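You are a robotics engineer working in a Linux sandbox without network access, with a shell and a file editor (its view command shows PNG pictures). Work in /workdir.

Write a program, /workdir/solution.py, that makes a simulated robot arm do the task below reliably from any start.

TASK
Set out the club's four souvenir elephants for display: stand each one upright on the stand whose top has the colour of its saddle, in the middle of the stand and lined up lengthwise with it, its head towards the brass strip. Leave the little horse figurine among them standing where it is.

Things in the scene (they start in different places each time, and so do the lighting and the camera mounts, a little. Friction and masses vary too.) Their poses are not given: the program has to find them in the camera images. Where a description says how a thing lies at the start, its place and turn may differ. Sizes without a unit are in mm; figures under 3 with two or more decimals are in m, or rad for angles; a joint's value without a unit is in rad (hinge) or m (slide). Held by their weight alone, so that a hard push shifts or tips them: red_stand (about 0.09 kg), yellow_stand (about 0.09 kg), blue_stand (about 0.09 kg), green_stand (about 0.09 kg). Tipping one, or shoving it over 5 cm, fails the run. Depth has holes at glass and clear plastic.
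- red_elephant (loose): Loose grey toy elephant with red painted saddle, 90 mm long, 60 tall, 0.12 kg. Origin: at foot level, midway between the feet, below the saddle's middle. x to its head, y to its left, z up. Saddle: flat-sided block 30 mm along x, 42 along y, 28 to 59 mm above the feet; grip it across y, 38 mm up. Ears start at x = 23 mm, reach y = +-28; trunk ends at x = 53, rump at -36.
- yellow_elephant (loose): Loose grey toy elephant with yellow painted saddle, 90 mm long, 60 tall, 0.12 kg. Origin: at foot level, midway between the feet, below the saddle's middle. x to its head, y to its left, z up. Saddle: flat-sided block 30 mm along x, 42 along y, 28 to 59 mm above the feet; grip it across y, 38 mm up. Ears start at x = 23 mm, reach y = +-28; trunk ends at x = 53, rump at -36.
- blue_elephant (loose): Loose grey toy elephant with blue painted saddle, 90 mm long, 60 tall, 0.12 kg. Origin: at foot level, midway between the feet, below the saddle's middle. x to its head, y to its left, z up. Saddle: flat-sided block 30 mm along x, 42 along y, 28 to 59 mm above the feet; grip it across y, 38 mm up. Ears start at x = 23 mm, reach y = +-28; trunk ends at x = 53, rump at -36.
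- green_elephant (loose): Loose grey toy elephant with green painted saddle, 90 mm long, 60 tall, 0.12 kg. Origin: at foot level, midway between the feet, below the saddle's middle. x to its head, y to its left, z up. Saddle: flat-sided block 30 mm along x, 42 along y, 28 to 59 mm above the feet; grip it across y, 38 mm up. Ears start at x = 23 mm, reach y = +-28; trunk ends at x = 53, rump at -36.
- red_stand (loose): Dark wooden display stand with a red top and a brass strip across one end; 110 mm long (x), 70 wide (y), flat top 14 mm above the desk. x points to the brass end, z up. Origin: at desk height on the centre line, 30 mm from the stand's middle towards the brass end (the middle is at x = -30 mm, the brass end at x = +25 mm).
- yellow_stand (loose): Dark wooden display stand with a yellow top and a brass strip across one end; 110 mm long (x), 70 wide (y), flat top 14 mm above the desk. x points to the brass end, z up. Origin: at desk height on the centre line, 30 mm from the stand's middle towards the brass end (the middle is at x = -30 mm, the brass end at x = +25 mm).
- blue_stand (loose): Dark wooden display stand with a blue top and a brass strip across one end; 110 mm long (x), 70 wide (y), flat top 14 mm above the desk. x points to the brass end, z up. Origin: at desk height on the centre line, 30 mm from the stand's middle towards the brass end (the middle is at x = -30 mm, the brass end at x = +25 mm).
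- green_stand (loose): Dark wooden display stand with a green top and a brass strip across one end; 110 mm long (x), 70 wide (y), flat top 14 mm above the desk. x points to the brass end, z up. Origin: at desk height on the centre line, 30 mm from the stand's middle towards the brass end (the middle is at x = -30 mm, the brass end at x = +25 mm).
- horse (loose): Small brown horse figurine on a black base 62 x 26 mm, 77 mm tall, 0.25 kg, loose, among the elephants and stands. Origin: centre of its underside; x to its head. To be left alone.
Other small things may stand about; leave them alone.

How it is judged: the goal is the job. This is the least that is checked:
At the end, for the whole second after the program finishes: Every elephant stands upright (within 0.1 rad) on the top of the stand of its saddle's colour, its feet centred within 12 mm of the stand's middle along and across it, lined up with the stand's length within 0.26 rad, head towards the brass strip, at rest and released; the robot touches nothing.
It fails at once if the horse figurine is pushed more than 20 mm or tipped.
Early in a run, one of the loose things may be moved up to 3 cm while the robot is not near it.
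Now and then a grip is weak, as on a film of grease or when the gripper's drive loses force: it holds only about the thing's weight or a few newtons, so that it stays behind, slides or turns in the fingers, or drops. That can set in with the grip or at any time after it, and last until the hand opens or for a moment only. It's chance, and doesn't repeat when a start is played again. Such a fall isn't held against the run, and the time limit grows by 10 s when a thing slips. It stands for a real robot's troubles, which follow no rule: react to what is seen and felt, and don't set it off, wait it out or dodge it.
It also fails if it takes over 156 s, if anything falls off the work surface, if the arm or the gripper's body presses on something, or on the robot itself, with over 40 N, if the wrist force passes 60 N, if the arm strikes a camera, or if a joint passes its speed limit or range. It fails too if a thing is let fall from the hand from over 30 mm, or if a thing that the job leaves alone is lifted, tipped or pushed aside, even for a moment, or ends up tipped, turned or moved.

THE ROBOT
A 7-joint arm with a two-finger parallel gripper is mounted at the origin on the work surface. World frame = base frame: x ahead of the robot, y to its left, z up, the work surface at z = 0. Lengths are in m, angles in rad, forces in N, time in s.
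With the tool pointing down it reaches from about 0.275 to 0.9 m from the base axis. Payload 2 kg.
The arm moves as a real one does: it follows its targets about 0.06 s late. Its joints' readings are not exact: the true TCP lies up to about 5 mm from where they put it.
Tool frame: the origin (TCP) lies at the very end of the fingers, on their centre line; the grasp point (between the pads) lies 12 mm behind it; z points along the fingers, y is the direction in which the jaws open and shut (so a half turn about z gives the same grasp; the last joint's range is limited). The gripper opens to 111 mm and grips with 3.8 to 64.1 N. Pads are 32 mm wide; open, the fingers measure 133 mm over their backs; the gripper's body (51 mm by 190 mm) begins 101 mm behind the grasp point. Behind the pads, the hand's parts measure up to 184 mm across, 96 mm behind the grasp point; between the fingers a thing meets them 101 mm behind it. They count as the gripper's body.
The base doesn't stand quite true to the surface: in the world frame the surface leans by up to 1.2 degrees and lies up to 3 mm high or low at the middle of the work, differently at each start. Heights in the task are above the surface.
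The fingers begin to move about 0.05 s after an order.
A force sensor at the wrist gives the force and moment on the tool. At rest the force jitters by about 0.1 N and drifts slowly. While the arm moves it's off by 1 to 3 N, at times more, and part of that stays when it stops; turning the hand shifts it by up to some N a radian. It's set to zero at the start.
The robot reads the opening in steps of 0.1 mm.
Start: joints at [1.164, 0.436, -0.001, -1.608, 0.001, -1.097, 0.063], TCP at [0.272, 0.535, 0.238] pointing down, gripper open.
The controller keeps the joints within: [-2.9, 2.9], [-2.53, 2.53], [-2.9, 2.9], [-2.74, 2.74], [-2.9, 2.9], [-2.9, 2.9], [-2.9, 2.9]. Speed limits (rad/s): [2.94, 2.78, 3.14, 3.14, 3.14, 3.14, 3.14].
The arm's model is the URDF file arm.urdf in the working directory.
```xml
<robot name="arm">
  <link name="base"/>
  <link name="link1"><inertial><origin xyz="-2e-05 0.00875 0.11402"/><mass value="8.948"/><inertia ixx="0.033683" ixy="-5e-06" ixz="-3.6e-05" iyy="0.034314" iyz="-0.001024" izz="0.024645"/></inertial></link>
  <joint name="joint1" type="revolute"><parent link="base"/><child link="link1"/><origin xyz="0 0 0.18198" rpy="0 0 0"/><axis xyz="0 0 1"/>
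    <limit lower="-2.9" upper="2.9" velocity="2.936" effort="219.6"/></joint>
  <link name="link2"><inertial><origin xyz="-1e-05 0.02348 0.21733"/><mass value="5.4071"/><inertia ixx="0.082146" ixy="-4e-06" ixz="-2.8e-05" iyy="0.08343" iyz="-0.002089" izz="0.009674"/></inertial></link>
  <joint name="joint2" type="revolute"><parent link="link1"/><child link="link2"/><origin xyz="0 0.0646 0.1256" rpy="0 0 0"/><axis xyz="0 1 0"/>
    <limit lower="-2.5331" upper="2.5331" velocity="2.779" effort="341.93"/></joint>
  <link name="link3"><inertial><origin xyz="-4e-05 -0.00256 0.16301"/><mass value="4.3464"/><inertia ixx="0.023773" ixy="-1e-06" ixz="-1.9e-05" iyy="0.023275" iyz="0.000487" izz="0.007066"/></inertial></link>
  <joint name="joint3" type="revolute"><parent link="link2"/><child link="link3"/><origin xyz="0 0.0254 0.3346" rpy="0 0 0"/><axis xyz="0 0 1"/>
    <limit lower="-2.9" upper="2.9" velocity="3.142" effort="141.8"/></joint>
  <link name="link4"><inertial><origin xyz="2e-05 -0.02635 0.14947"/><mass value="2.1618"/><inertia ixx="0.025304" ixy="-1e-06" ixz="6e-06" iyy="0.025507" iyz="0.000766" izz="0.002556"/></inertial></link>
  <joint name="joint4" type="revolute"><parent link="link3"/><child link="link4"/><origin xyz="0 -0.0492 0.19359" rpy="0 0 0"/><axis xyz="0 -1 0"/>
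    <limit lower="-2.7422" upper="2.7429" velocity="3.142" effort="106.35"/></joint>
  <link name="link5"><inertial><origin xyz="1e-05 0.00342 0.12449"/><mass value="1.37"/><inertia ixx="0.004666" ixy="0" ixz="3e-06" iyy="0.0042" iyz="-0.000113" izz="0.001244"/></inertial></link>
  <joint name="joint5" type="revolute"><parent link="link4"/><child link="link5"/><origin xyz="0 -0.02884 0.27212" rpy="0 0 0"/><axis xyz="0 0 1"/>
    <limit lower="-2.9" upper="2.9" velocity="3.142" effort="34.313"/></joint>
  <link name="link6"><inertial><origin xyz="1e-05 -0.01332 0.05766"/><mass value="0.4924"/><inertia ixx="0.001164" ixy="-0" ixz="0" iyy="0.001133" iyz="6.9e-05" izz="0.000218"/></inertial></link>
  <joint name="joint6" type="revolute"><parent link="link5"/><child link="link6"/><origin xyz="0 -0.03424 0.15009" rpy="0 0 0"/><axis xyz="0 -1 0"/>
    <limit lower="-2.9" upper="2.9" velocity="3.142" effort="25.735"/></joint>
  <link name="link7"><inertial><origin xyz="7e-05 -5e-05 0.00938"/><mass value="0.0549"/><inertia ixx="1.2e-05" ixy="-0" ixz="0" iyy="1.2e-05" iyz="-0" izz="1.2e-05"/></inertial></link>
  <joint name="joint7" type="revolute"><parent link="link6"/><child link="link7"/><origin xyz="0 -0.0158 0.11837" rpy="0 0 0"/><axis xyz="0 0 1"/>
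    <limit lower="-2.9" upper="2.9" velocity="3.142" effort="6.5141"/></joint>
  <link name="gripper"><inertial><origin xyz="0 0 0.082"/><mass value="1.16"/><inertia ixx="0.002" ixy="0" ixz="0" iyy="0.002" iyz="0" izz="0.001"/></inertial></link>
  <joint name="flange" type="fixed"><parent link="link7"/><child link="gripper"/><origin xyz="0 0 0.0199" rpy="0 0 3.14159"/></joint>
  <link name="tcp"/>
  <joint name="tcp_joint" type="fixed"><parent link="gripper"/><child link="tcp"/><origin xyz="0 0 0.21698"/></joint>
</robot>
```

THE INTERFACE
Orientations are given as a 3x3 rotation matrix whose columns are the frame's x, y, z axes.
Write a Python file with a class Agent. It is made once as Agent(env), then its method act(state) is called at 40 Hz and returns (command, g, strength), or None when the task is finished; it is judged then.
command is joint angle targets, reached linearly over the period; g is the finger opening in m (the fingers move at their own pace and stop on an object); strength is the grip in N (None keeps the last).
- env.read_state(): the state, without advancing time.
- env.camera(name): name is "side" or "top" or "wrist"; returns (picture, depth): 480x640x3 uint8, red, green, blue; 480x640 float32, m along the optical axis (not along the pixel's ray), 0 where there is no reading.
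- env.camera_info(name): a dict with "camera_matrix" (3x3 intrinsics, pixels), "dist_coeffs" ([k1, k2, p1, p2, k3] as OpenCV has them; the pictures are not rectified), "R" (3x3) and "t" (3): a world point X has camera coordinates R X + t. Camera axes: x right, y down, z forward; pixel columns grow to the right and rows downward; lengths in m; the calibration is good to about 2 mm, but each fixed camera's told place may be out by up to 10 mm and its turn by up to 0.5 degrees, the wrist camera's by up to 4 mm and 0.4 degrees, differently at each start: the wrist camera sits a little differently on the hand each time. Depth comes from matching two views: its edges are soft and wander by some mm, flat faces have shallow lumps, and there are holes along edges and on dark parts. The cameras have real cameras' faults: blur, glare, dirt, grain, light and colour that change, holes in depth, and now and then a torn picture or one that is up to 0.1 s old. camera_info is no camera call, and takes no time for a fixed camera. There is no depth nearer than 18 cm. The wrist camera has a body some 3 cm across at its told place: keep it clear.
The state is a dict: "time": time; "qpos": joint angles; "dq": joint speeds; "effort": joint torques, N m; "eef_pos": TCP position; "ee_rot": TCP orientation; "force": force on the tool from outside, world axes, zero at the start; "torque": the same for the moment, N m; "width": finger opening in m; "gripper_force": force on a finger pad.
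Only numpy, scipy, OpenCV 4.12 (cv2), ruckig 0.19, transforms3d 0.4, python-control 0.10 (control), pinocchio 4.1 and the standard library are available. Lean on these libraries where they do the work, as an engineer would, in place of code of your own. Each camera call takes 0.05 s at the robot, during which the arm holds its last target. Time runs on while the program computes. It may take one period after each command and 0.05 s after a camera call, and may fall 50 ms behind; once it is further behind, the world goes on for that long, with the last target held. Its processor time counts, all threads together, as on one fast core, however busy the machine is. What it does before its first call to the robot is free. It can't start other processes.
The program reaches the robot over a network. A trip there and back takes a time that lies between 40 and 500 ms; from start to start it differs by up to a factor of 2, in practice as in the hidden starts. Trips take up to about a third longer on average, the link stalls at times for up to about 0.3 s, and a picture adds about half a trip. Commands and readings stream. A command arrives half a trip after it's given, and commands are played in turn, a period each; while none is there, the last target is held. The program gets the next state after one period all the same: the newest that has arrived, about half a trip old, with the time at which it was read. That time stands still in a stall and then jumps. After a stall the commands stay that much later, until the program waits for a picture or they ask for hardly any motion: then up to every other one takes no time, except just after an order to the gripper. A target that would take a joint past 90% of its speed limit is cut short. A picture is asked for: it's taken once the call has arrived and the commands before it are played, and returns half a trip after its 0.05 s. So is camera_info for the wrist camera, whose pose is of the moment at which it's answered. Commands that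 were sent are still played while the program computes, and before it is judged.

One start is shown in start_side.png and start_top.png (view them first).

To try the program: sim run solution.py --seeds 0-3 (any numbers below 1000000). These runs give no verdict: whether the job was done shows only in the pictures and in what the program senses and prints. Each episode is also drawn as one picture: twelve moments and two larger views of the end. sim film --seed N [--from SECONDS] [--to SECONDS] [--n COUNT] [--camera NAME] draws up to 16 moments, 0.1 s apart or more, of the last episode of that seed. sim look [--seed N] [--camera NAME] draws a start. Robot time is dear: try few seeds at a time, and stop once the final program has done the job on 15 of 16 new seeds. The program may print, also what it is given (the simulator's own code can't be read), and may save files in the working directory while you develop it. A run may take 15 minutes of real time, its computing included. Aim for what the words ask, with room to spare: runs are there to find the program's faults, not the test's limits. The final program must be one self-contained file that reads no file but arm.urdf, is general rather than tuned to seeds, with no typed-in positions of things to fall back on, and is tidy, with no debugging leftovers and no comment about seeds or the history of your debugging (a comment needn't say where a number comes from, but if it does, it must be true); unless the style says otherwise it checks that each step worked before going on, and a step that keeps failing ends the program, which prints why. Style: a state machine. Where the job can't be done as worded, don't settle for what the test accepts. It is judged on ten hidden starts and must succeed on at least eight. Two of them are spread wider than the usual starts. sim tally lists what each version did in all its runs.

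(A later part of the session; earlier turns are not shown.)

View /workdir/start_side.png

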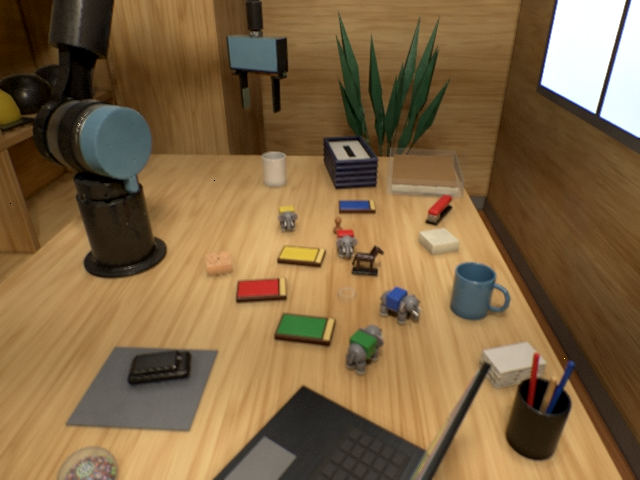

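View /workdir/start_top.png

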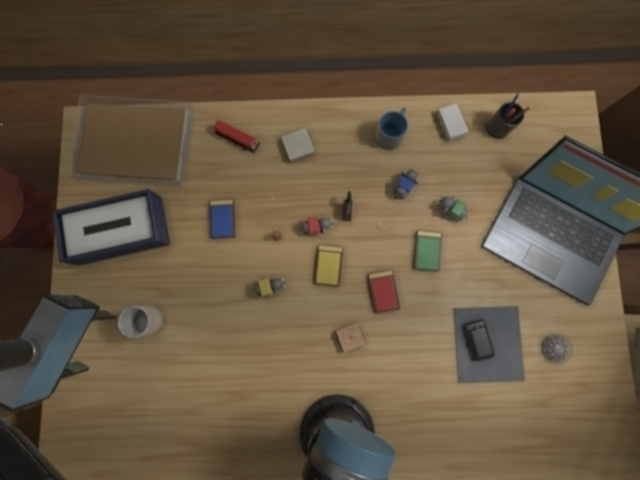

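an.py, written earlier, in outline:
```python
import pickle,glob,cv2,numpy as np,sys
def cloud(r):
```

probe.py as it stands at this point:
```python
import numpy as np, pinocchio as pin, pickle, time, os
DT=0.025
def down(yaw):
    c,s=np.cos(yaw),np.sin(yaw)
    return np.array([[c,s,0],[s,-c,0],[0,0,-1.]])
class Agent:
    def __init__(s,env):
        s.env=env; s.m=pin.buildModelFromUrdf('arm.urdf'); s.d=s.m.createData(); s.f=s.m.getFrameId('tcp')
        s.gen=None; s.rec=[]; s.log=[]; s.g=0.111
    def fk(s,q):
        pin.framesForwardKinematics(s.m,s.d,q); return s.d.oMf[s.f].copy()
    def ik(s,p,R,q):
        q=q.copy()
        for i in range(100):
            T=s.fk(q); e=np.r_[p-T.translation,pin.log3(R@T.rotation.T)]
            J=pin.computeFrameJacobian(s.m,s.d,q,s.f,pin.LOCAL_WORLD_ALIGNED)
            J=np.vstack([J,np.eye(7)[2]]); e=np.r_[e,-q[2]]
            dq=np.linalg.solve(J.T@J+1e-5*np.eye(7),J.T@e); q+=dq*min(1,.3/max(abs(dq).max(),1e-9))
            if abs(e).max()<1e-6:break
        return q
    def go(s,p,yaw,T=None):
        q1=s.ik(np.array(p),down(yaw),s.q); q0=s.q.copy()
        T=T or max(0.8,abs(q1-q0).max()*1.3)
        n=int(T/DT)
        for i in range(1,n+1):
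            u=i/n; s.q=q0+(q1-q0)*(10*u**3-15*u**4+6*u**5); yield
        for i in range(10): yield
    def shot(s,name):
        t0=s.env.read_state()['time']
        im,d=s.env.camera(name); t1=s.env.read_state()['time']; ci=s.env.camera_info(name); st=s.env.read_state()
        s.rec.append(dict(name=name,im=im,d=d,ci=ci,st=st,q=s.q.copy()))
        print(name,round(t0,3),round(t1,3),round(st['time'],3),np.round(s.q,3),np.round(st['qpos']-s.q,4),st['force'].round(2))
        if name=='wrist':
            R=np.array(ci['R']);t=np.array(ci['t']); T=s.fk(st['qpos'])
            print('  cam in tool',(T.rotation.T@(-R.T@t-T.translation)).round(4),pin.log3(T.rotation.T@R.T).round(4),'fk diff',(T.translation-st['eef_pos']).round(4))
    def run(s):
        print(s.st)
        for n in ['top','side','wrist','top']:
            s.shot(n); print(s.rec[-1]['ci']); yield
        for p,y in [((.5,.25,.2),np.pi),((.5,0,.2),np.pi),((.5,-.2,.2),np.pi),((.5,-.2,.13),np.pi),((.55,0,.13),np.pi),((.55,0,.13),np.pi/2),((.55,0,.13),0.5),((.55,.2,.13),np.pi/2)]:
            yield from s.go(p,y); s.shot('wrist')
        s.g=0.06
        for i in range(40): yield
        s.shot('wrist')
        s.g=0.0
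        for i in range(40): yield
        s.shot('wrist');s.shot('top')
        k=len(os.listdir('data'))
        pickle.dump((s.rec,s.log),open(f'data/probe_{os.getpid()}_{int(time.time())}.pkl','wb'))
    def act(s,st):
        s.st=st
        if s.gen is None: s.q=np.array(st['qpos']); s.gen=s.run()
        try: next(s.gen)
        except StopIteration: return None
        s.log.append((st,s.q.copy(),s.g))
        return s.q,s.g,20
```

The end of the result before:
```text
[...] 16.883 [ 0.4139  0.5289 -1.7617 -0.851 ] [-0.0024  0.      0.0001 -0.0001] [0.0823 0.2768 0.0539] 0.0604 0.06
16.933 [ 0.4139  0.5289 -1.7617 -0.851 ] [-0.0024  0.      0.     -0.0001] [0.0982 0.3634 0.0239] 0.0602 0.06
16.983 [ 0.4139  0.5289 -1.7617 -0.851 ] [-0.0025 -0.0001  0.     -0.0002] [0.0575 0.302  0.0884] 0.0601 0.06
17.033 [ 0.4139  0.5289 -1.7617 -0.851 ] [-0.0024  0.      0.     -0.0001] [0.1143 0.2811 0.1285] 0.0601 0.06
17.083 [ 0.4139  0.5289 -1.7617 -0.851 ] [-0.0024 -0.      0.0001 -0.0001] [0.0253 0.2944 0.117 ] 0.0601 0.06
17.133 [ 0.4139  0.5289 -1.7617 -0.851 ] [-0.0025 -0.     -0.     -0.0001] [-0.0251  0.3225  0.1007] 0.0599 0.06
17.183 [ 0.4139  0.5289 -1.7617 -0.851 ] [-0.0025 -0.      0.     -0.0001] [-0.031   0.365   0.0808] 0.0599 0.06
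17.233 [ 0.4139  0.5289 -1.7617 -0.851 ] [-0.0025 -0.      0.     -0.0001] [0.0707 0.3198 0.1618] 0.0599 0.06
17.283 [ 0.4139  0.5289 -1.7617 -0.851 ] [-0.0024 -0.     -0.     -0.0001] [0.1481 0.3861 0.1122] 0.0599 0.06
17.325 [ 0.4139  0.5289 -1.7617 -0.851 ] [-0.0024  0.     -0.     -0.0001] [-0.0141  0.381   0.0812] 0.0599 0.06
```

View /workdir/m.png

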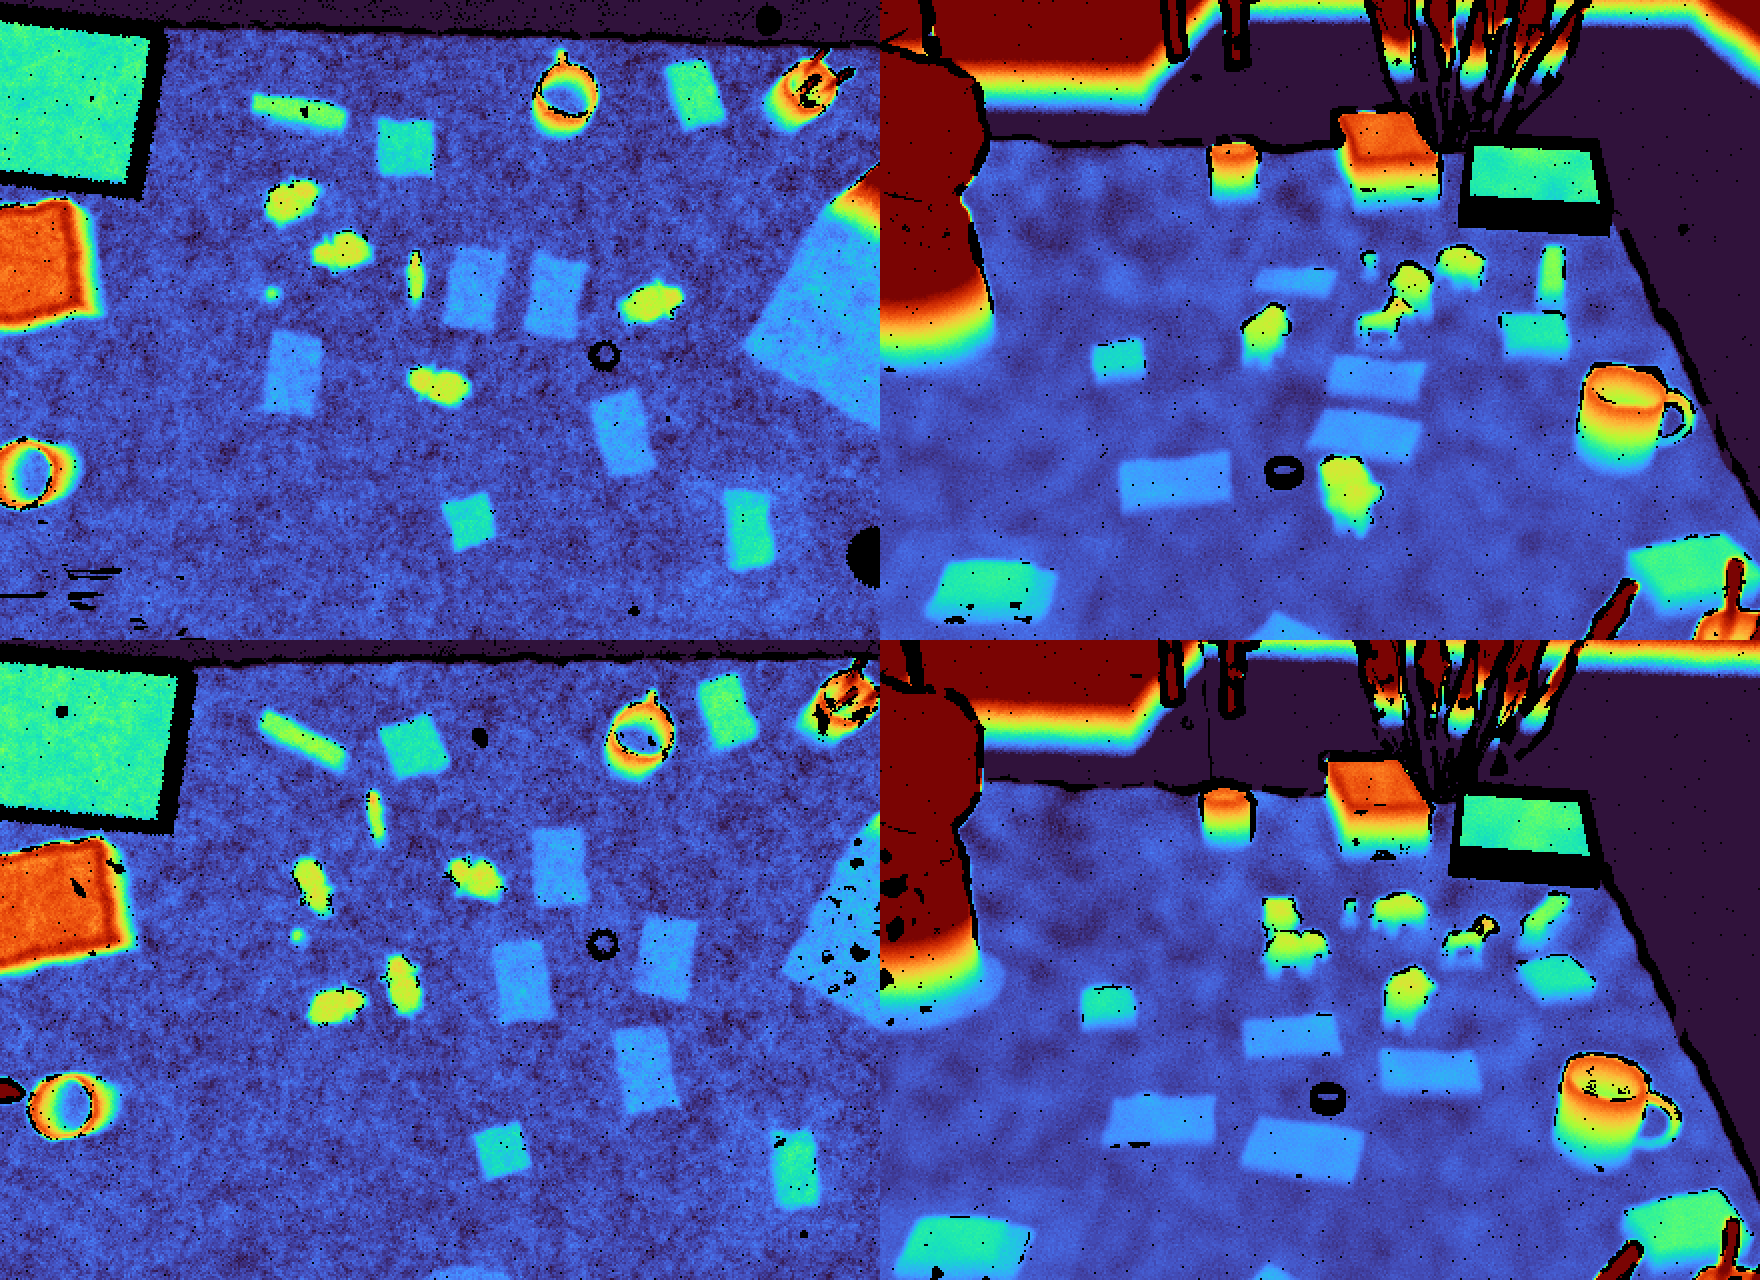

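```bash
cd /workdir; cat > an2.py <<'EOF'
from an import *
outs=[]
for k,f in enumerate(sorted(glob.glob('data/probe*'))):
    rec,log=pickle.load(open(f,'rb')); row=[]
    for i in (2,5,9,12,13):
        r=rec[i];st=r['st'];P=cloud(r);T=(P-st['eef_pos'])@st['ee_rot'];ok=(r['d']>0)&(r['d']<.23)
        for sg in(-1,1):
            m=ok&(T[...,1]*sg>0)&(abs(T[...,1])<.08)
            X=T[m]; print(k,i,sg,round(st['width']*1e3,1),len(X),*[np.percentile(X[:,a]*1e3,[1,10,50,90,99]).round(1) for a in range(3)])
        if i==5:
            X=T[ok]*1e3; im=np.zeros((500,1400,3),np.uint8)
            for x,c in zip(X,r['im'][ok]):
                cv2.circle(im,(int(700+x[1]*8),int(150-x[0]*5)),1,(255,255,255)); cv2.circle(im,(int(700+x[1]*8),int(400+x[2]*5)),1,(0,255,255));cv2.circle(im,(int(700+x[0]*5+np.sign(x[1])*150),int(400+x[2]*5)),1,(0,255,0))
            outs.append(im)
            outs.append(cv2.resize(np.hstack([r['im'][250:390,170:250,::-1],r['im'][250:390,425:520,::-1],cv2.applyColorMap(np.clip((r['d']-.17)/.05*255,0,255).astype(np.uint8),cv2.COLORMAP_TURBO)[250:390,np.r_[170:250,425:520]]]),(1400,560),interpolation=0))
    # blobs
    for i,r in enumerate(rec):
        if r['name']=='side':continue
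        P=cloud(r);ok=r['d']>0;c,s=plane(P,ok&(P[...,0]>.15)&(P[...,0]<.85)&(abs(P[...,1])<.7));h=P[...,2]-((P[...,:2]-[.55,0])@c[:2]+c[2])
        hsv=cv2.cvtColor(r['im'],cv2.COLOR_RGB2HSV).astype(int)
        for nm,m in (('redE',((hsv[...,0]<6)|(hsv[...,0]>170))&(hsv[...,1]>120)&(h>.055)&(h<.065)),('redS',((hsv[...,0]<6)|(hsv[...,0]>170))&(hsv[...,1]>130)&(hsv[...,2]>100)&(h>.01)&(h<.02))):
            m=m&ok&(P[...,0]<.7)
            if m.sum()>100:
                rc=cv2.minAreaRect((P[cv2.morphologyEx(m.astype(np.uint8),cv2.MORPH_OPEN,np.ones((3,3)))>0][:,:2]*1e3).astype(np.float32)); print(i,r['name'],nm,np.round(rc[0],1),np.round(rc[1],1),round(rc[2],1),np.median(h[m]).round(4))
cv2.imwrite('m.png',np.vstack(outs))
EOF
python an2.py
```

View /workdir/m.png

```text
0 2 -1 111.0 1105 [-39.  -13.2   3.5  13.7  14.2] [-73.  -66.3 -60.  -59.4 -59.1] [-32.6 -27.6 -18.1  -5.3  13.9]
0 2 1 111.0 1362 [-32.  -12.    2.7  14.2  14.9] [50.5 51.  51.9 57.6 70. ] [-32.7 -27.7 -18.1  -6.3  13.5]
0 5 -1 111.0 1097 [-42.4 -12.9   3.4  13.6  14.3] [-75.5 -66.7 -59.9 -59.2 -58.8] [-32.5 -27.7 -18.4  -5.4  12.1]
0 5 1 111.0 1338 [-44.7 -12.6   4.   14.1  14.8] [ 8.2 50.9 51.8 57.8 71. ] [-32.2 -27.5 -17.7  -5.7   9.9]
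0 9 -1 111.0 1099 [-37.1 -13.2   3.5  13.8  14.5] [-77.  -67.2 -60.  -59.5 -59.2] [-32.8 -27.3 -17.7  -4.6  12.6]
0 9 1 111.0 1378 [-33.8 -12.3   2.5  14.1  14.6] [50.5 51.  51.8 57.5 68.9] [-32.6 -28.1 -18.2  -5.8  11.7]
0 12 -1 59.9 693 [-39.2 -14.1   8.9  13.9  14.2] [-52.  -42.6 -35.8 -34.  -33.5] [-32.7 -26.8 -17.6  -3.   15.2]
0 12 1 59.9 952 [-27.8 -12.2   5.2  14.2  14.7] [25.2 25.5 26.4 33.1 48. ] [-32.3 -27.6 -17.9  -3.2  12.7]
0 13 -1 0.5 528 [-35.5  10.   13.4  14.3  14.8] [-67.7 -13.9  -7.6  -1.5  -0.2] [-32.9 -26.1 -17.6  -3.9  13. ]
0 13 1 0.5 204 [-34.3   1.   14.1  14.6  14.9] [ 0.   0.6  3.2  9.6 76.8] [-33.7 -25.3 -16.4  -2.2  16.5]
0 top redS [553.6 -34. ] [76.8 44.6] 0.4 0.0137
3 top redS [554.4 -33.8] [45.2 78.9] 86.2 0.0141
4 wrist redE [429.6  -6.8] [30.2 41.3] 75.2 0.0586
4 wrist redS [562.4 -44. ] [59.7 88.4] 83.3 0.0145
5 wrist redE [422.2 -27.1] [30.  40.3] 71.9 0.0587
5 wrist redS [563.3 -45.9] [59.7 90.9] 83.3 0.0145
6 wrist redE [497.8 -13.2] [203.2  40.3] 12.9 0.0586
6 wrist redS [563.5 -50. ] [61.5 91.5] 82.7 0.0144
7 wrist redE [424.8 -30.5] [31.3 32. ] 74.2 0.0586
7 wrist redS [562.5 -48.3] [61.6 91.1] 83.5 0.0145
8 wrist redE [497.7 -11.5] [199.5  39.6] 12.2 0.0587
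8 wrist redS [563.5 -47.6] [60.1 90.8] 83.3 0.0144
9 wrist redE [417.4 -24.3] [29.8 41.4] 74.2 0.0586
9 wrist redS [557.3 -43.3] [60.1 89.5] 83.0 0.0145
10 wrist redS [557.8 -38.4] [60.4 91.2] 82.8 0.0145
14 top redS [552.9 -33.8] [44.3 76.4] 82.9 0.0141
1 2 -1 111.0 1038 [-33.8 -13.5   2.8  13.   13.6] [-71.4 -62.9 -56.3 -55.8 -55.4] [-32.4 -28.3 -18.4  -3.4  14.7]
1 2 1 111.0 1378 [-44.4 -13.3   0.8  12.4  13.3] [53.5 54.1 54.9 60.7 73.6] [-33.1 -28.  -17.8  -5.3   9.6]
1 5 -1 111.0 1044 [-32.7 -13.1   3.2  13.2  13.8] [-75.6 -63.2 -56.5 -55.9 -55.5] [-32.3 -27.9 -18.1  -3.4  14. ]
1 5 1 111.0 1413 [-32.3 -12.9   1.5  12.6  13.3] [53.4 53.9 54.8 61.  74.8] [-32.8 -28.  -18.2  -5.4  11.8]
1 9 -1 111.0 1070 [-44.6 -13.4   2.8  13.2  13.8] [-71.5 -62.9 -56.5 -55.5 -41.7] [-32.6 -28.3 -18.2  -3.5  16.3]
1 9 1 111.0 1468 [-40.4 -13.7   0.3  12.6  13.4] [53.3 54.1 54.8 60.5 74.7] [-33.1 -28.1 -17.9  -5.   12.4]
1 12 -1 59.9 650 [-36.7 -14.7   8.8  13.   13.4] [-49.7 -39.1 -32.3 -30.8 -30.5] [-33.3 -27.5 -17.8  -0.3  16.6]
1 12 1 59.9 1011 [-44.5 -13.9   3.7  13.   13.5] [28.4 28.8 29.6 36.8 49. ] [-33.  -28.  -17.5  -1.9  13.1]
1 13 -1 0.5 365 [-38.6   5.3  12.6  13.5  13.8] [-44.2 -10.5  -6.1  -1.3  -0.1] [-27.7 -25.9 -17.6  -4.7   8.8]
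1 13 1 0.5 327 [-5.6  5.9 12.4 13.3 13.7] [ 0.1  0.9  4.6  9.8 16.1] [-27.5 -25.1 -16.    0.8  19.7]
0 top redS [ 502.5 -263.6] [51.2 77.5] 82.2 0.0143
3 top redS [ 502.8 -262.7] [52.6 77.3] 81.4 0.0134
4 wrist redE [612.4 218. ] [28.6 39.9] 26.6 0.0583
5 wrist redE [615.1 213.1] [27.5 39.2] 24.0 0.0583
5 wrist redS [ 505.4 -260.6] [58.5 87.1] 81.0 0.0145
6 wrist redS [ 505.8 -267.3] [57.6 88.5] 80.5 0.0143
7 wrist redS [ 505.6 -264.9] [57.1 88.5] 81.2 0.0144
8 wrist redE [619.5 204.7] [30.  28.8] 23.8 0.0582
8 wrist redS [ 503.8 -262.1] [56.5 87.8] 80.2 0.0144
10 wrist redE [604.2 205.1] [19.5 43.2] 52.6 0.0576
11 wrist redE [610.5 214.9] [28.3 40.3] 23.9 0.0584
12 wrist redE [610.2 215.2] [28.7 40.6] 24.3 0.0585
13 wrist redE [610.3 215.6] [28.1 40.5] 25.0 0.0584
14 top redS [ 508.2 -265.1] [52.9 69.6] 87.7 0.0145
```

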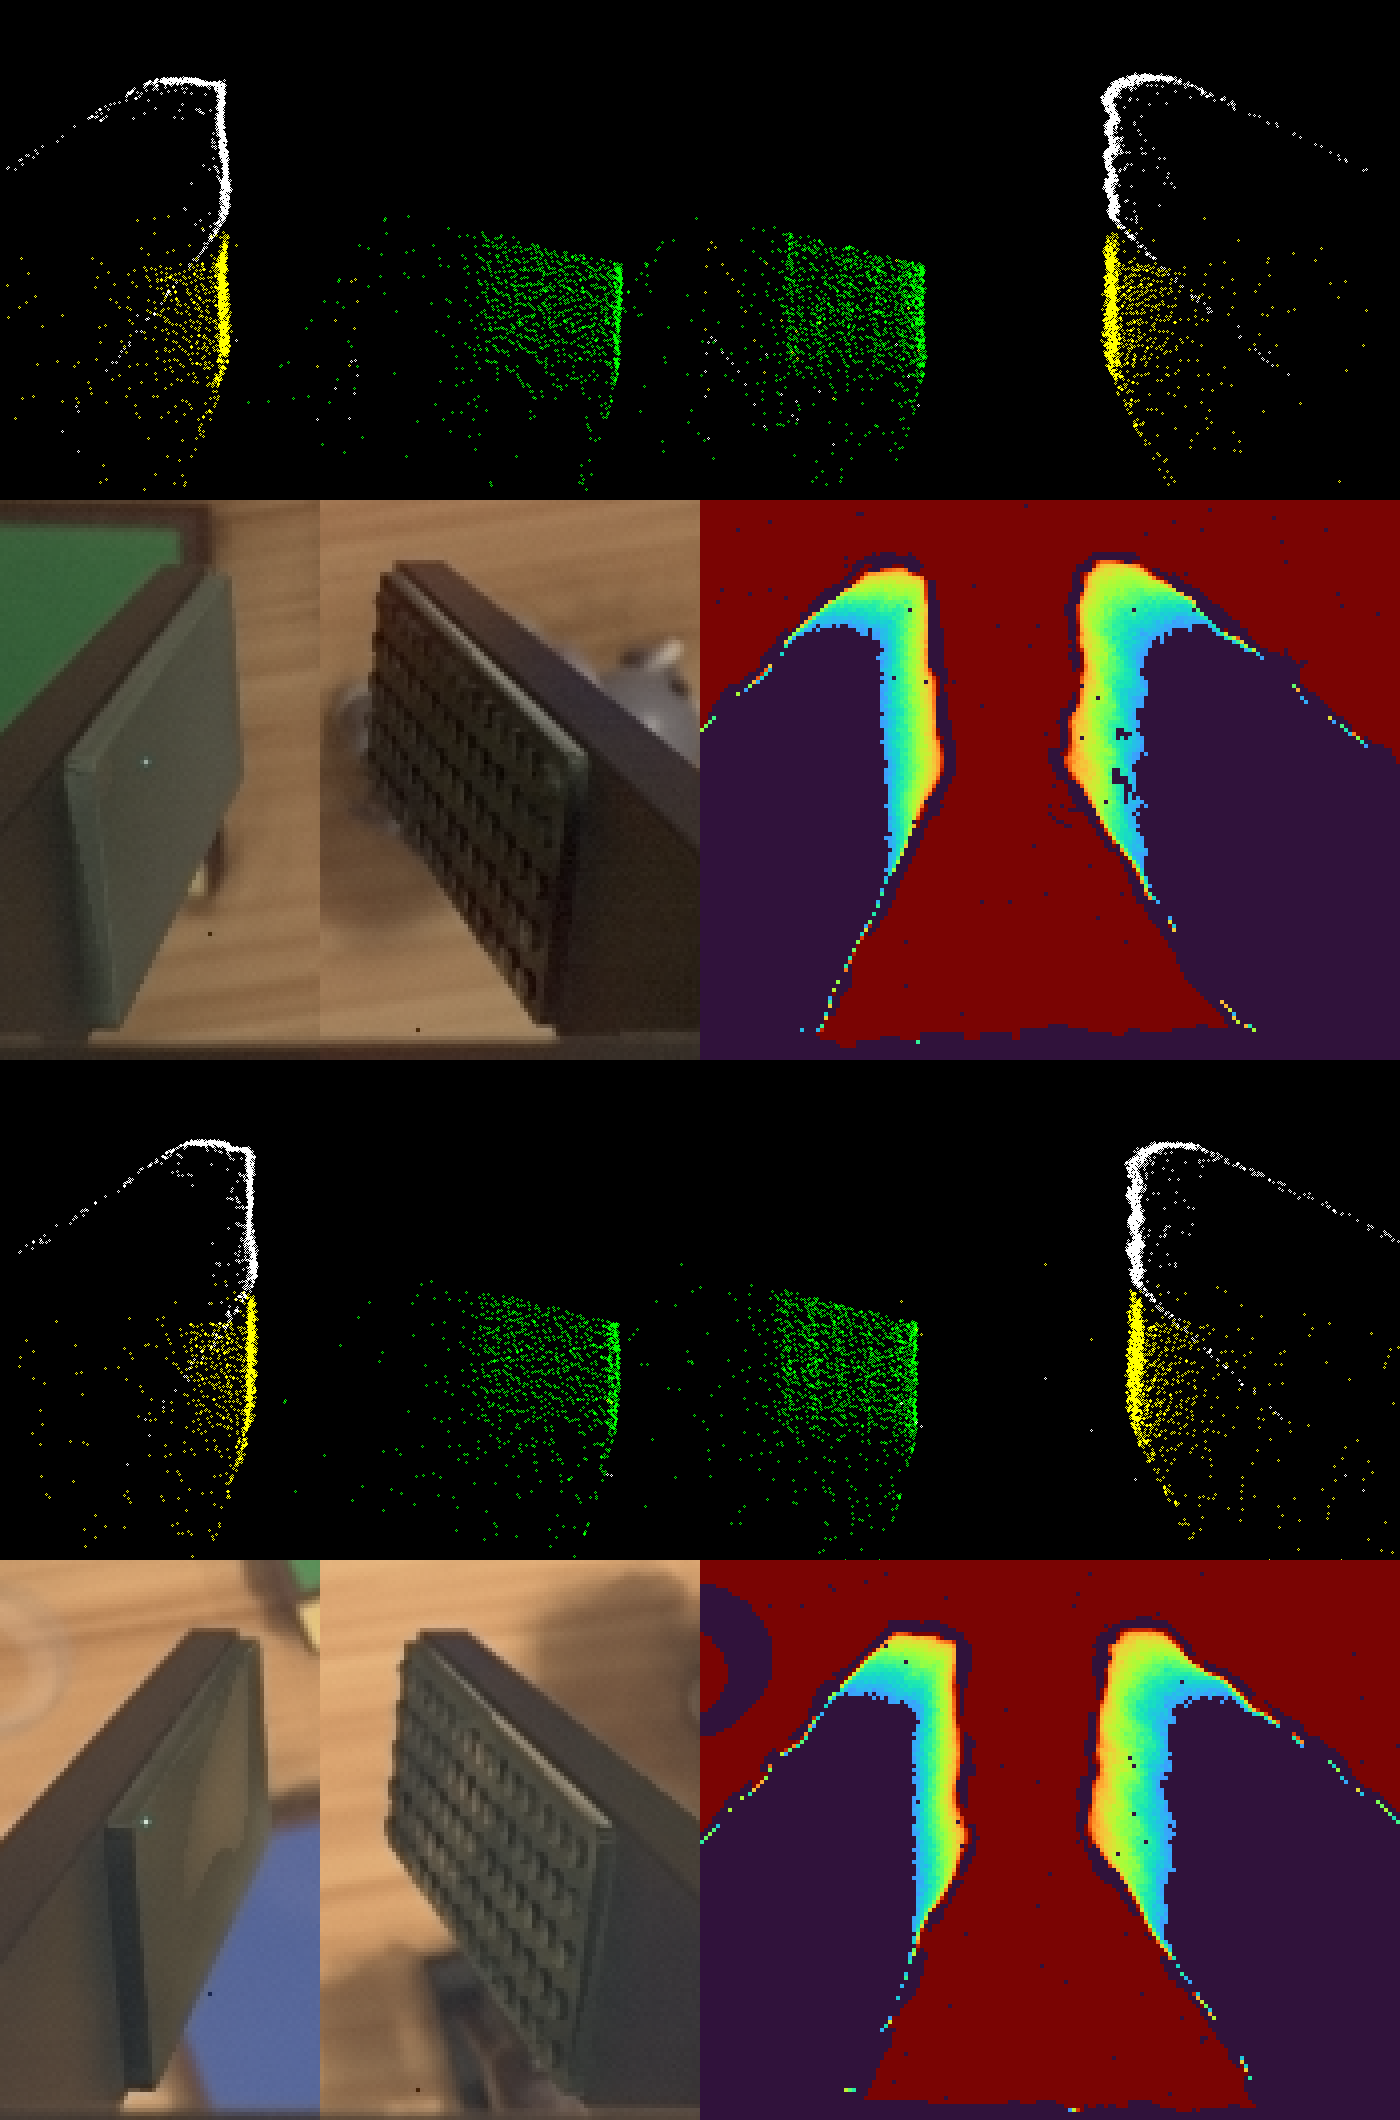

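```bash
cd /workdir; mkdir -p data2; cat > probe2.py <<'EOF'
import sys; sys.path.insert(0,'/workdir')
EOF
python - <<'EOF'
s=open('/workdir/probe.py').read()
a=s.index("    def run(s):"); b=s.index("    def act(s,st)")
s=s[:a]+'''    def lin(s,p,R,T,hold=20):
        T0=s.fk(s.q); n=int(T/DT); w=pin.log3(R@T0.rotation.T)
        for i in range(1,n+1):
            u=i/n; u=10*u**3-15*u**4+6*u**5
            s.q=s.ik(T0.translation+(np.array(p)-T0.translation)*u,pin.exp3(w*u)@T0.rotation,s.q); yield
        for i in range(hold): yield
    def run(s):
        ex=lambda v:pin.exp3(np.array(v,float))
        E=np.array([.4228,-.0223,0]); y=1.295; z0=.002
        yield from s.go((.42,0,.2),y)
        s.g=.07
        yield from s.lin(E+[0,0,.1],down(y),1.2); s.shot('wrist')
        yield from s.lin(E+[0,0,z0+.028],down(y),1.5); s.shot('wrist')
        s.g=.0
        for i in range(40): yield
        s.shot('wrist'); print(s.st['width'],s.st['gripper_force'])
        yield from s.lin(E+[0,0,.1],down(y),1.2); s.shot('wrist'); s.shot('side')
        F=np.array([.33,.24,0])
        yield from s.lin(F+[0,0,.1],down(0),2); s.shot('side')
        yield from s.lin(F+[0,0,.04],down(0),1)
        s.mark=len(s.log); f0=s.st['force'][2]
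        for i in range(200):
            T=s.fk(s.q); s.q=s.ik(T.translation-[0,0,.005*DT],down(0),s.q); yield
            if i%4==0: print('press',round(T.translation[2],4),s.st['eef_pos'].round(4),s.st['force'].round(2),s.st['torque'].round(3))
            if s.st['force'][2]-f0>12: break
        yield from s.lin(F+[0,0,.06],down(0),1)
        R=ex([-.7,0,0])@down(0)
        yield from s.lin(F+[0,0,.06],R,1.5)
        yield from s.lin(F+[0,0,.038],R,1.); s.shot('wrist')
        s.g=.111
        for i in range(40): yield
        yield from s.lin(F+[0,0,.038]-R[:,2]*.07,R,1.)
        G=F+[0,.02,0]
        for yw in (0,1.57,2.8,-1.2):
            d=down(yw); yield from s.go(G-d[:,0]*.04+[0,0,.09],yw,2.5); s.shot('wrist')
        yield from s.go((.45,.1,.2),0)
        # oblique views of an upright elephant
        B=np.array([.545,-.268,.03])
        for yw,t in ((0,.7),(-1.2,.7),(-1.57,-.7),(0,-.7)):
            R=down(yw)@ex([0,t,0])
            yield from s.go(B+[-.03,.03,.2],yw)
            yield from s.lin(B-R[:,2]*.12,R,1.5); s.shot('wrist')
            yield from s.lin(B+[-.03,.03,.2],down(yw),1.5,0)
        s.shot('top')
        pickle.dump((s.rec,s.log),open(f'data2/probe_{int(time.time())}.pkl','wb'))
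'''+s[b:]
open('/workdir/probe2.py','w').write(s)
EOF
python - <<'EOF'
import sys; sys.path.insert(0,'/workdir')
import os; os.chdir('/workdir')
from an import *
rec,_=pickle.load(open(sorted(glob.glob('data/probe*'))[0],'rb'))
r=rec[14];P=cloud(r);print(P[231,426],P[330,230],P[290,520],P[160,560],P[190,520], -r['ci']['R'].T@r['ci']['t'])
EOF
```

```text
[ 0.5363 -0.2721  0.0486] [ 0.2658  0.2472 -0.0014] [ 0.3837 -0.549  -0.0055] [ 0.6996 -0.5734  0.1751] [ 0.6649 -0.5549  0.0087] [0.3655 0.0371 1.1626]
```

```bash
cd /workdir; sim run probe2.py --seeds 1 | grep -v "cam in tool" | cut -c1-170; python - <<'EOF'
import pickle,glob,cv2,numpy as np
rec,log=pickle.load(open(sorted(glob.glob('/workdir/data2/probe*'))[-1],'rb'))
ims=[r['im'][...,::-1] for r in rec]; print(len(ims))
while len(ims)%4: ims.append(ims[0]*0)
cv2.imwrite('/workdir/m.png',np.vstack([np.hstack(ims[i:i+4]) for i in range(0,len(ims),4)]))
EOF
```

View /workdir/m.png

```text
seed 1: ran (64.9 s, 0.12 s of it while the program computed)
  peaks (forces smoothed over 0.04 s; joint_speed as a share of its limit): {'wrist_N': 46.48, 'joint_speed': 0.67}
  printed:
    wrist 3.508 3.717 3.825 [ 0.037  0.353  0.    -2.187 -0.    -0.602 -1.258] [-0.     -0.0005 -0.      0.     -0.0002  0.     -0.    ] [ 0.11  0.39 -0.08]
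    wrist 5.817 6.033 6.142 [ 0.037  0.497 -0.    -2.231  0.    -0.414 -1.258] [-0.0001 -0.0001  0.      0.     -0.0002 -0.      0.    ] [0.   0.2  0.26]
    wrist 7.142 7.333 7.45 [ 0.037  0.497 -0.    -2.231  0.    -0.414 -1.258] [ 0.     -0.0001  0.0001 -0.     -0.      0.0002  0.    ] [0.34 0.04 0.7 ]
    0.042008 6.468455493450165
    wrist 9.108 9.317 9.425 [ 0.037  0.353  0.    -2.187 -0.    -0.602 -1.258] [ 0.      0.0001  0.     -0.      0.0002 -0.     -0.    ] [-0.05  0.37 -1.34]
    side 9.425 9.608 9.608 [ 0.037  0.353  0.    -2.187 -0.    -0.602 -1.258] [ 0.      0.0001  0.     -0.0001  0.0002 -0.0001 -0.    ] [ 0.01  0.34 -1.26]
    side 12.117 12.325 12.325 [ 0.722  0.333 -0.    -2.222  0.    -0.587  0.722] [-0.0002 -0.0002  0.     -0.     -0.      0.      0.0001] [-0.32 -0.19 -1.33]
    press 0.04 [0.3297 0.2391 0.0407] [-4.91 -5.99 44.7 ] [-1.548  0.688 -0.077]
    press 0.0395 [0.3297 0.2391 0.0407] [-4.98 -6.07 44.77] [-1.541  0.68  -0.074]
    press 0.039 [0.3298 0.2391 0.0407] [-5.62 -5.75 42.91] [-1.326  0.913 -0.073]
    press 0.0385 [0.3298 0.2391 0.0406] [-5.38 -6.85 45.32] [-1.778  0.808 -0.105]
    press 0.038 [0.3298 0.2391 0.0403] [-5.8  -5.64 43.75] [-1.475  0.936 -0.084]
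    press 0.0375 [0.3299 0.2392 0.0398] [-6.23 -6.58 43.33] [-1.442  0.918 -0.071]
    press 0.037 [0.3299 0.2392 0.0393] [-5.62 -6.15 44.03] [-1.69   0.736 -0.112]
    press 0.0365 [0.3299 0.2392 0.0387] [-5.65 -5.59 43.17] [-1.476  0.861 -0.087]
    press 0.036 [0.33   0.2392 0.0383] [-5.58 -7.2  44.64] [-1.582  0.767 -0.089]
    press 0.0355 [0.33   0.2392 0.0378] [-5.2  -7.23 43.23] [-1.635  0.736 -0.082]
    press 0.035 [0.33   0.2392 0.0374] [-4.67 -6.33 43.76] [-1.731  0.638 -0.108]
    press 0.0345 [0.3301 0.2391 0.0368] [-5.06 -6.92 45.15] [-1.818  0.594 -0.101]
    press 0.034 [0.33   0.2391 0.0363] [-4.61 -6.67 44.27] [-1.78   0.574 -0.107]
    press 0.0335 [0.3301 0.2392 0.0358] [-4.76 -7.37 44.72] [-1.843  0.527 -0.095]
    press 0.033 [0.3301 0.2392 0.0353] [-4.71 -6.23 43.69] [-1.622  0.67  -0.092]
    press 0.0325 [0.3301 0.2392 0.0348] [-4.34 -7.3  44.78] [-1.868  0.496 -0.107]
    press 0.032 [0.3301 0.2391 0.0343] [-4.68 -7.85 44.57] [-1.688  0.557 -0.082]
    press 0.0315 [0.3301 0.2391 0.0339] [-4.47 -7.21 45.11] [-1.845  0.493 -0.094]
    press 0.031 [0.3302 0.2391 0.0333] [-4.51 -7.88 43.49] [-1.777  0.548 -0.092]
    press 0.0305 [0.3302 0.2392 0.033 ] [-4.24 -7.05 43.25] [-1.834  0.43  -0.101]
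    press 0.03 [0.3302 0.2392 0.0325] [-4.74 -7.96 44.59] [-1.753  0.476 -0.09 ]
    press 0.0295 [0.3302 0.2391 0.032 ] [-4.69 -6.87 42.37] [-1.643  0.583 -0.093]
    press 0.029 [0.3302 0.2392 0.0315] [-4.5  -8.02 44.17] [-1.842  0.439 -0.084]
    press 0.0285 [0.3302 0.2391 0.031 ] [-4.44 -7.56 42.72] [-1.674  0.531 -0.088]
    press 0.028 [0.3303 0.2392 0.0305] [-4.56 -7.91 44.57] [-1.717  0.487 -0.088]
    press 0.0275 [0.3303 0.2392 0.03  ] [-4.23 -7.28 42.35] [-1.68   0.495 -0.08 ]
    press 0.027 [0.3303 0.2391 0.0295] [-3.77 -7.89 45.54] [-1.961  0.306 -0.097]
    press 0.0265 [0.3303 0.2392 0.029 ] [-3.97 -7.9  45.35] [-1.921  0.342 -0.094]
    press 0.026 [0.3303 0.2391 0.0285] [-3.53 -7.58 44.43] [-1.973  0.283 -0.107]
    press 0.0255 [0.3303 0.2392 0.028 ] [-3.97 -8.14 43.83] [-1.87   0.362 -0.084]
    press 0.025 [0.3303 0.2392 0.0275] [-3.71 -7.92 44.61] [-1.894  0.315 -0.079]
    press 0.0245 [0.3303 0.2392 0.027 ] [-3.26 -7.44 43.94] [-1.935  0.253 -0.105]
    press 0.024 [0.3304 0.2392 0.0265] [-3.99 -7.92 43.14] [-1.752  0.428 -0.081]
    press 0.0235 [0.3303 0.2391 0.026 ] [-3.38 -6.88 43.72] [-1.848  0.313 -0.103]
    press 0.023 [0.3304 0.2392 0.0255] [-3.53 -8.14 45.37] [-2.003  0.264 -0.081]
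    press 0.0225 [0.3304 0.2391 0.0251] [-3.33 -7.24 43.04] [-1.885  0.292 -0.109]
    press 0.022 [0.3304 0.2392 0.0245] [-3.34 -7.69 45.77] [-1.996  0.24  -0.081]
    press 0.0215 [0.3304 0.2392 0.0242] [-3.23 -7.68 45.5 ] [-1.966  0.252 -0.078]
    press 0.021 [0.3304 0.2392 0.0235] [-3.31 -7.8  45.25] [-2.032  0.213 -0.074]
    press 0.0205 [0.3304 0.2392 0.023 ] [-3.14 -7.59 45.61] [-2.066  0.197 -0.077]
    press 0.02 [0.3304 0.2392 0.0226] [-3.12 -6.87 44.53] [-1.898  0.292 -0.093]
    press 0.0195 [0.3303 0.2391 0.022 ] [-3.24 -7.92 45.11] [-2.001  0.228 -0.089]
    press 0.019 [0.3304 0.2391 0.0215] [-2.93 -7.56 45.73] [-2.063  0.177 -0.085]
    press 0.0185 [0.3304 0.2391 0.021 ] [-3.11 -7.46 44.29] [-1.955  0.215 -0.093]
    press 0.018 [0.3304 0.2391 0.0205] [-2.8  -7.61 43.86] [-1.953  0.221 -0.097]
    press 0.0175 [0.3304 0.2391 0.02  ] [-2.64 -7.73 43.72] [-2.015  0.177 -0.105]
    press 0.017 [0.3304 0.239  0.0195] [-3.33 -7.8  45.72] [-1.994  0.212 -0.085]
    press 0.0165 [0.3304 0.2391 0.019 ] [-3.39 -8.17 44.05] [-1.891  0.274 -0.078]
    press 0.016 [0.3304 0.2391 0.0185] [-2.69 -7.87 44.44] [-2.023  0.112 -0.098]
    press 0.0155 [0.3304 0.2391 0.018 ] [-2.6  -8.34 42.13] [-1.985  0.2   -0.096]
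    wrist 23.825 24.042 24.133 [ 1.017  0.783 -0.    -1.911 -0.389 -1.101  1.313] [-0.0001  0.0003  0.0001  0.0001 -0.0001 -0.0001  0.    ] [-0.25  0.38 -0.92]
    wrist 29.383 29.583 29.7 [ 0.829  0.329  0.    -2.273 -0.    -0.54   0.829] [ 0.0003  0.0004  0.0002  0.0002  0.0001  0.     -0.0001] [-0.32  0.28 -0.09]
    wrist 32.458 32.667 32.758 [ 0.684  0.338  0.    -2.257 -0.    -0.547 -0.886] [-0.0001 -0.0001  0.0002 -0.0001 -0.      0.0001 -0.0001] [0.01 0.3  0.16]
    wrist 35.517 35.717 35.817 [ 0.677  0.397  0.    -2.149 -0.    -0.596 -2.123] [-0.     -0.      0.0001 -0.0001  0.     -0.     -0.0001] [-0.12  0.66  0.04]
    wrist 38.575 38.8 38.892 [ 0.844  0.385  0.    -2.171 -0.    -0.586 -4.24 ] [-6.9000e-03  5.0000e-04 -2.0000e-04  9.0000e-04 -0.0000e+00 -4.0000e-04
      1.3423e+00] [-0.04  0.94  0.12]
    wrist 44.5 44.933 45.025 [-0.881  0.41  -0.    -2.258  1.603 -0.52  -8.638] [ 4.1690e-01 -5.5400e-02  2.0000e-04  2.1580e-01 -9.0860e-01 -1.7750e-01
      5.7408e+00] [ 0.32  0.26 -0.06]
    wrist 50.325 50.533 50.625 [ 0.021  0.485 -0.    -2.316 -1.492 -0.652 -3.685] [-7.100e-03 -5.000e-03  2.000e-04  1.080e-02  3.530e-02 -1.400e-03
      7.874e-01] [-0.31  0.74  0.21]
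    wrist 55.192 55.392 55.508 [-0.77   0.952  0.    -1.112  0.481 -1.604 -5.599] [ 1.0390e-01 -1.5600e-01 -1.0000e-04 -1.7660e-01 -1.3320e-01  1.6780e-01
      2.7019e+00] [ 0.39  0.46 -0.2 ]
    wrist 61.283 61.592 61.683 [-0.263  1.171  0.    -0.708 -0.181 -1.94  -6.552] [-3.890e-02 -2.954e-01  2.000e-04 -3.951e-01  7.120e-02  3.485e-01
      3.655e+00] [ 0.09  0.87 -1.05]
    top 63.183 63.425 63.425 [-0.366  0.389 -0.    -1.705 -0.    -1.047 -6.649] [ 5.0200e-02  3.3030e-01 -1.0000e-04  4.1110e-01 -8.4800e-02 -3.8150e-01
      3.7517e+00] [-1.87  0.75  1.12]
seed 1 drawn, picture: /workdir/pics/film_3_1.png
1 run
16
```

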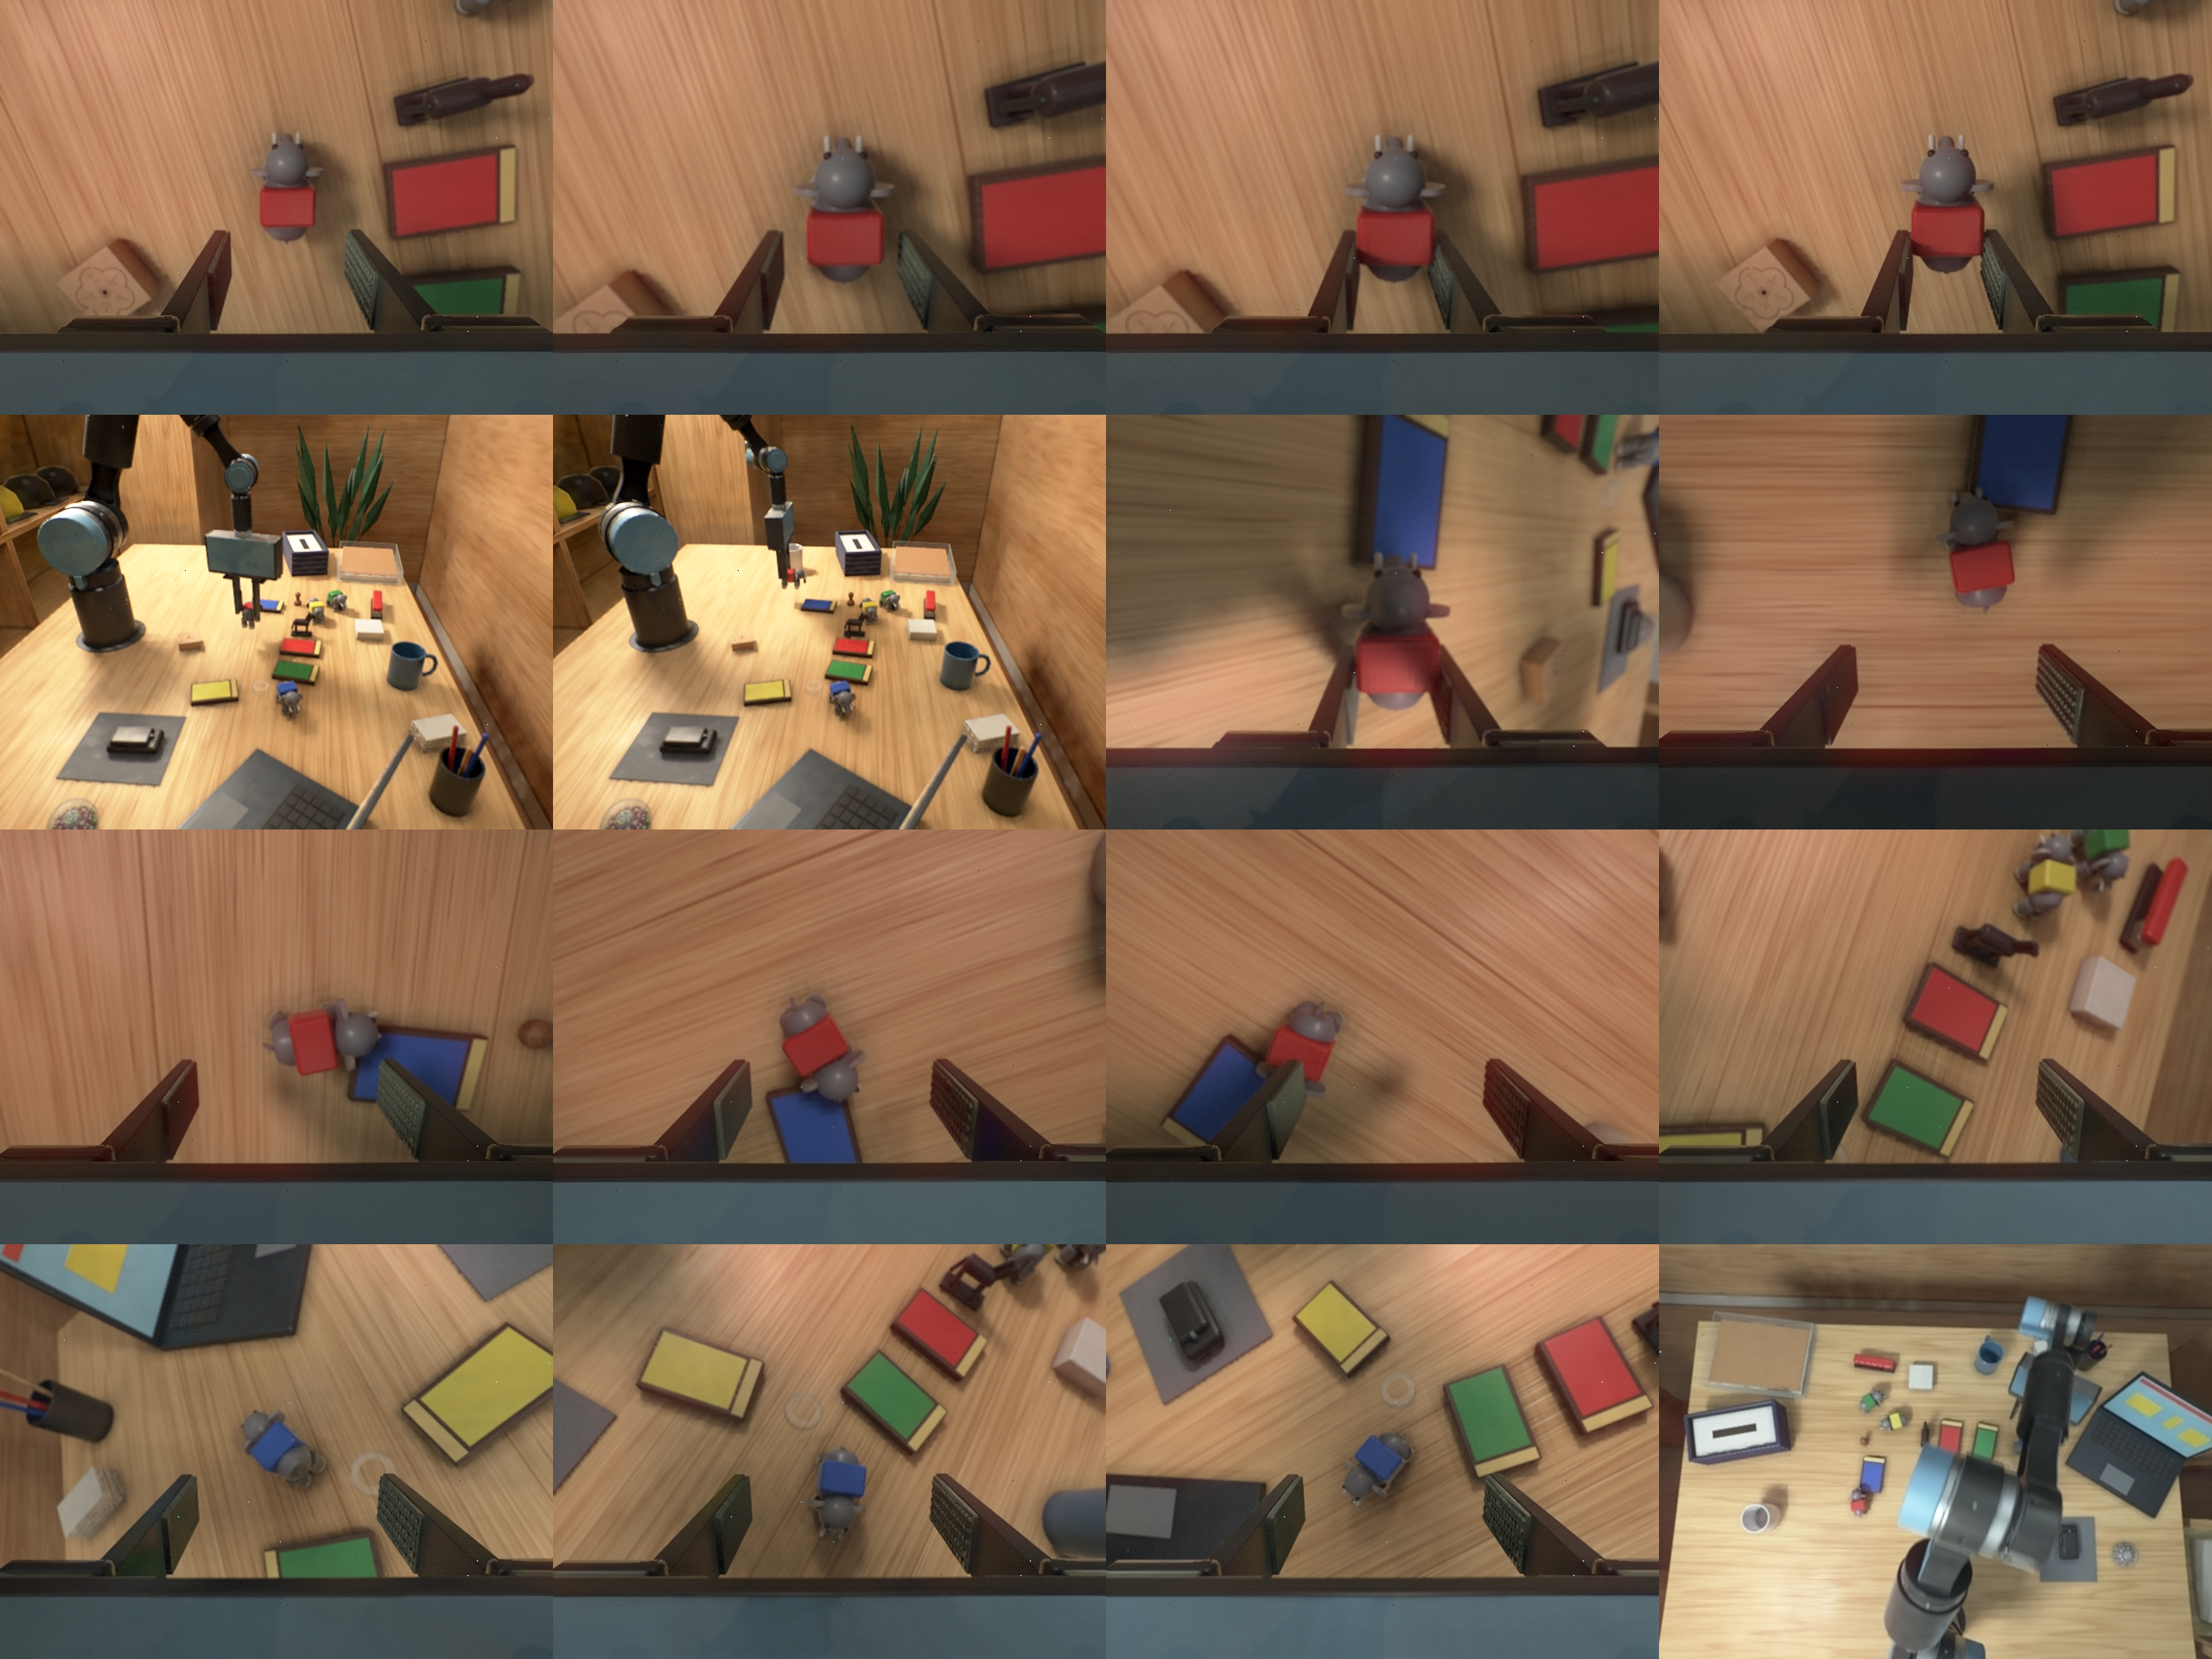

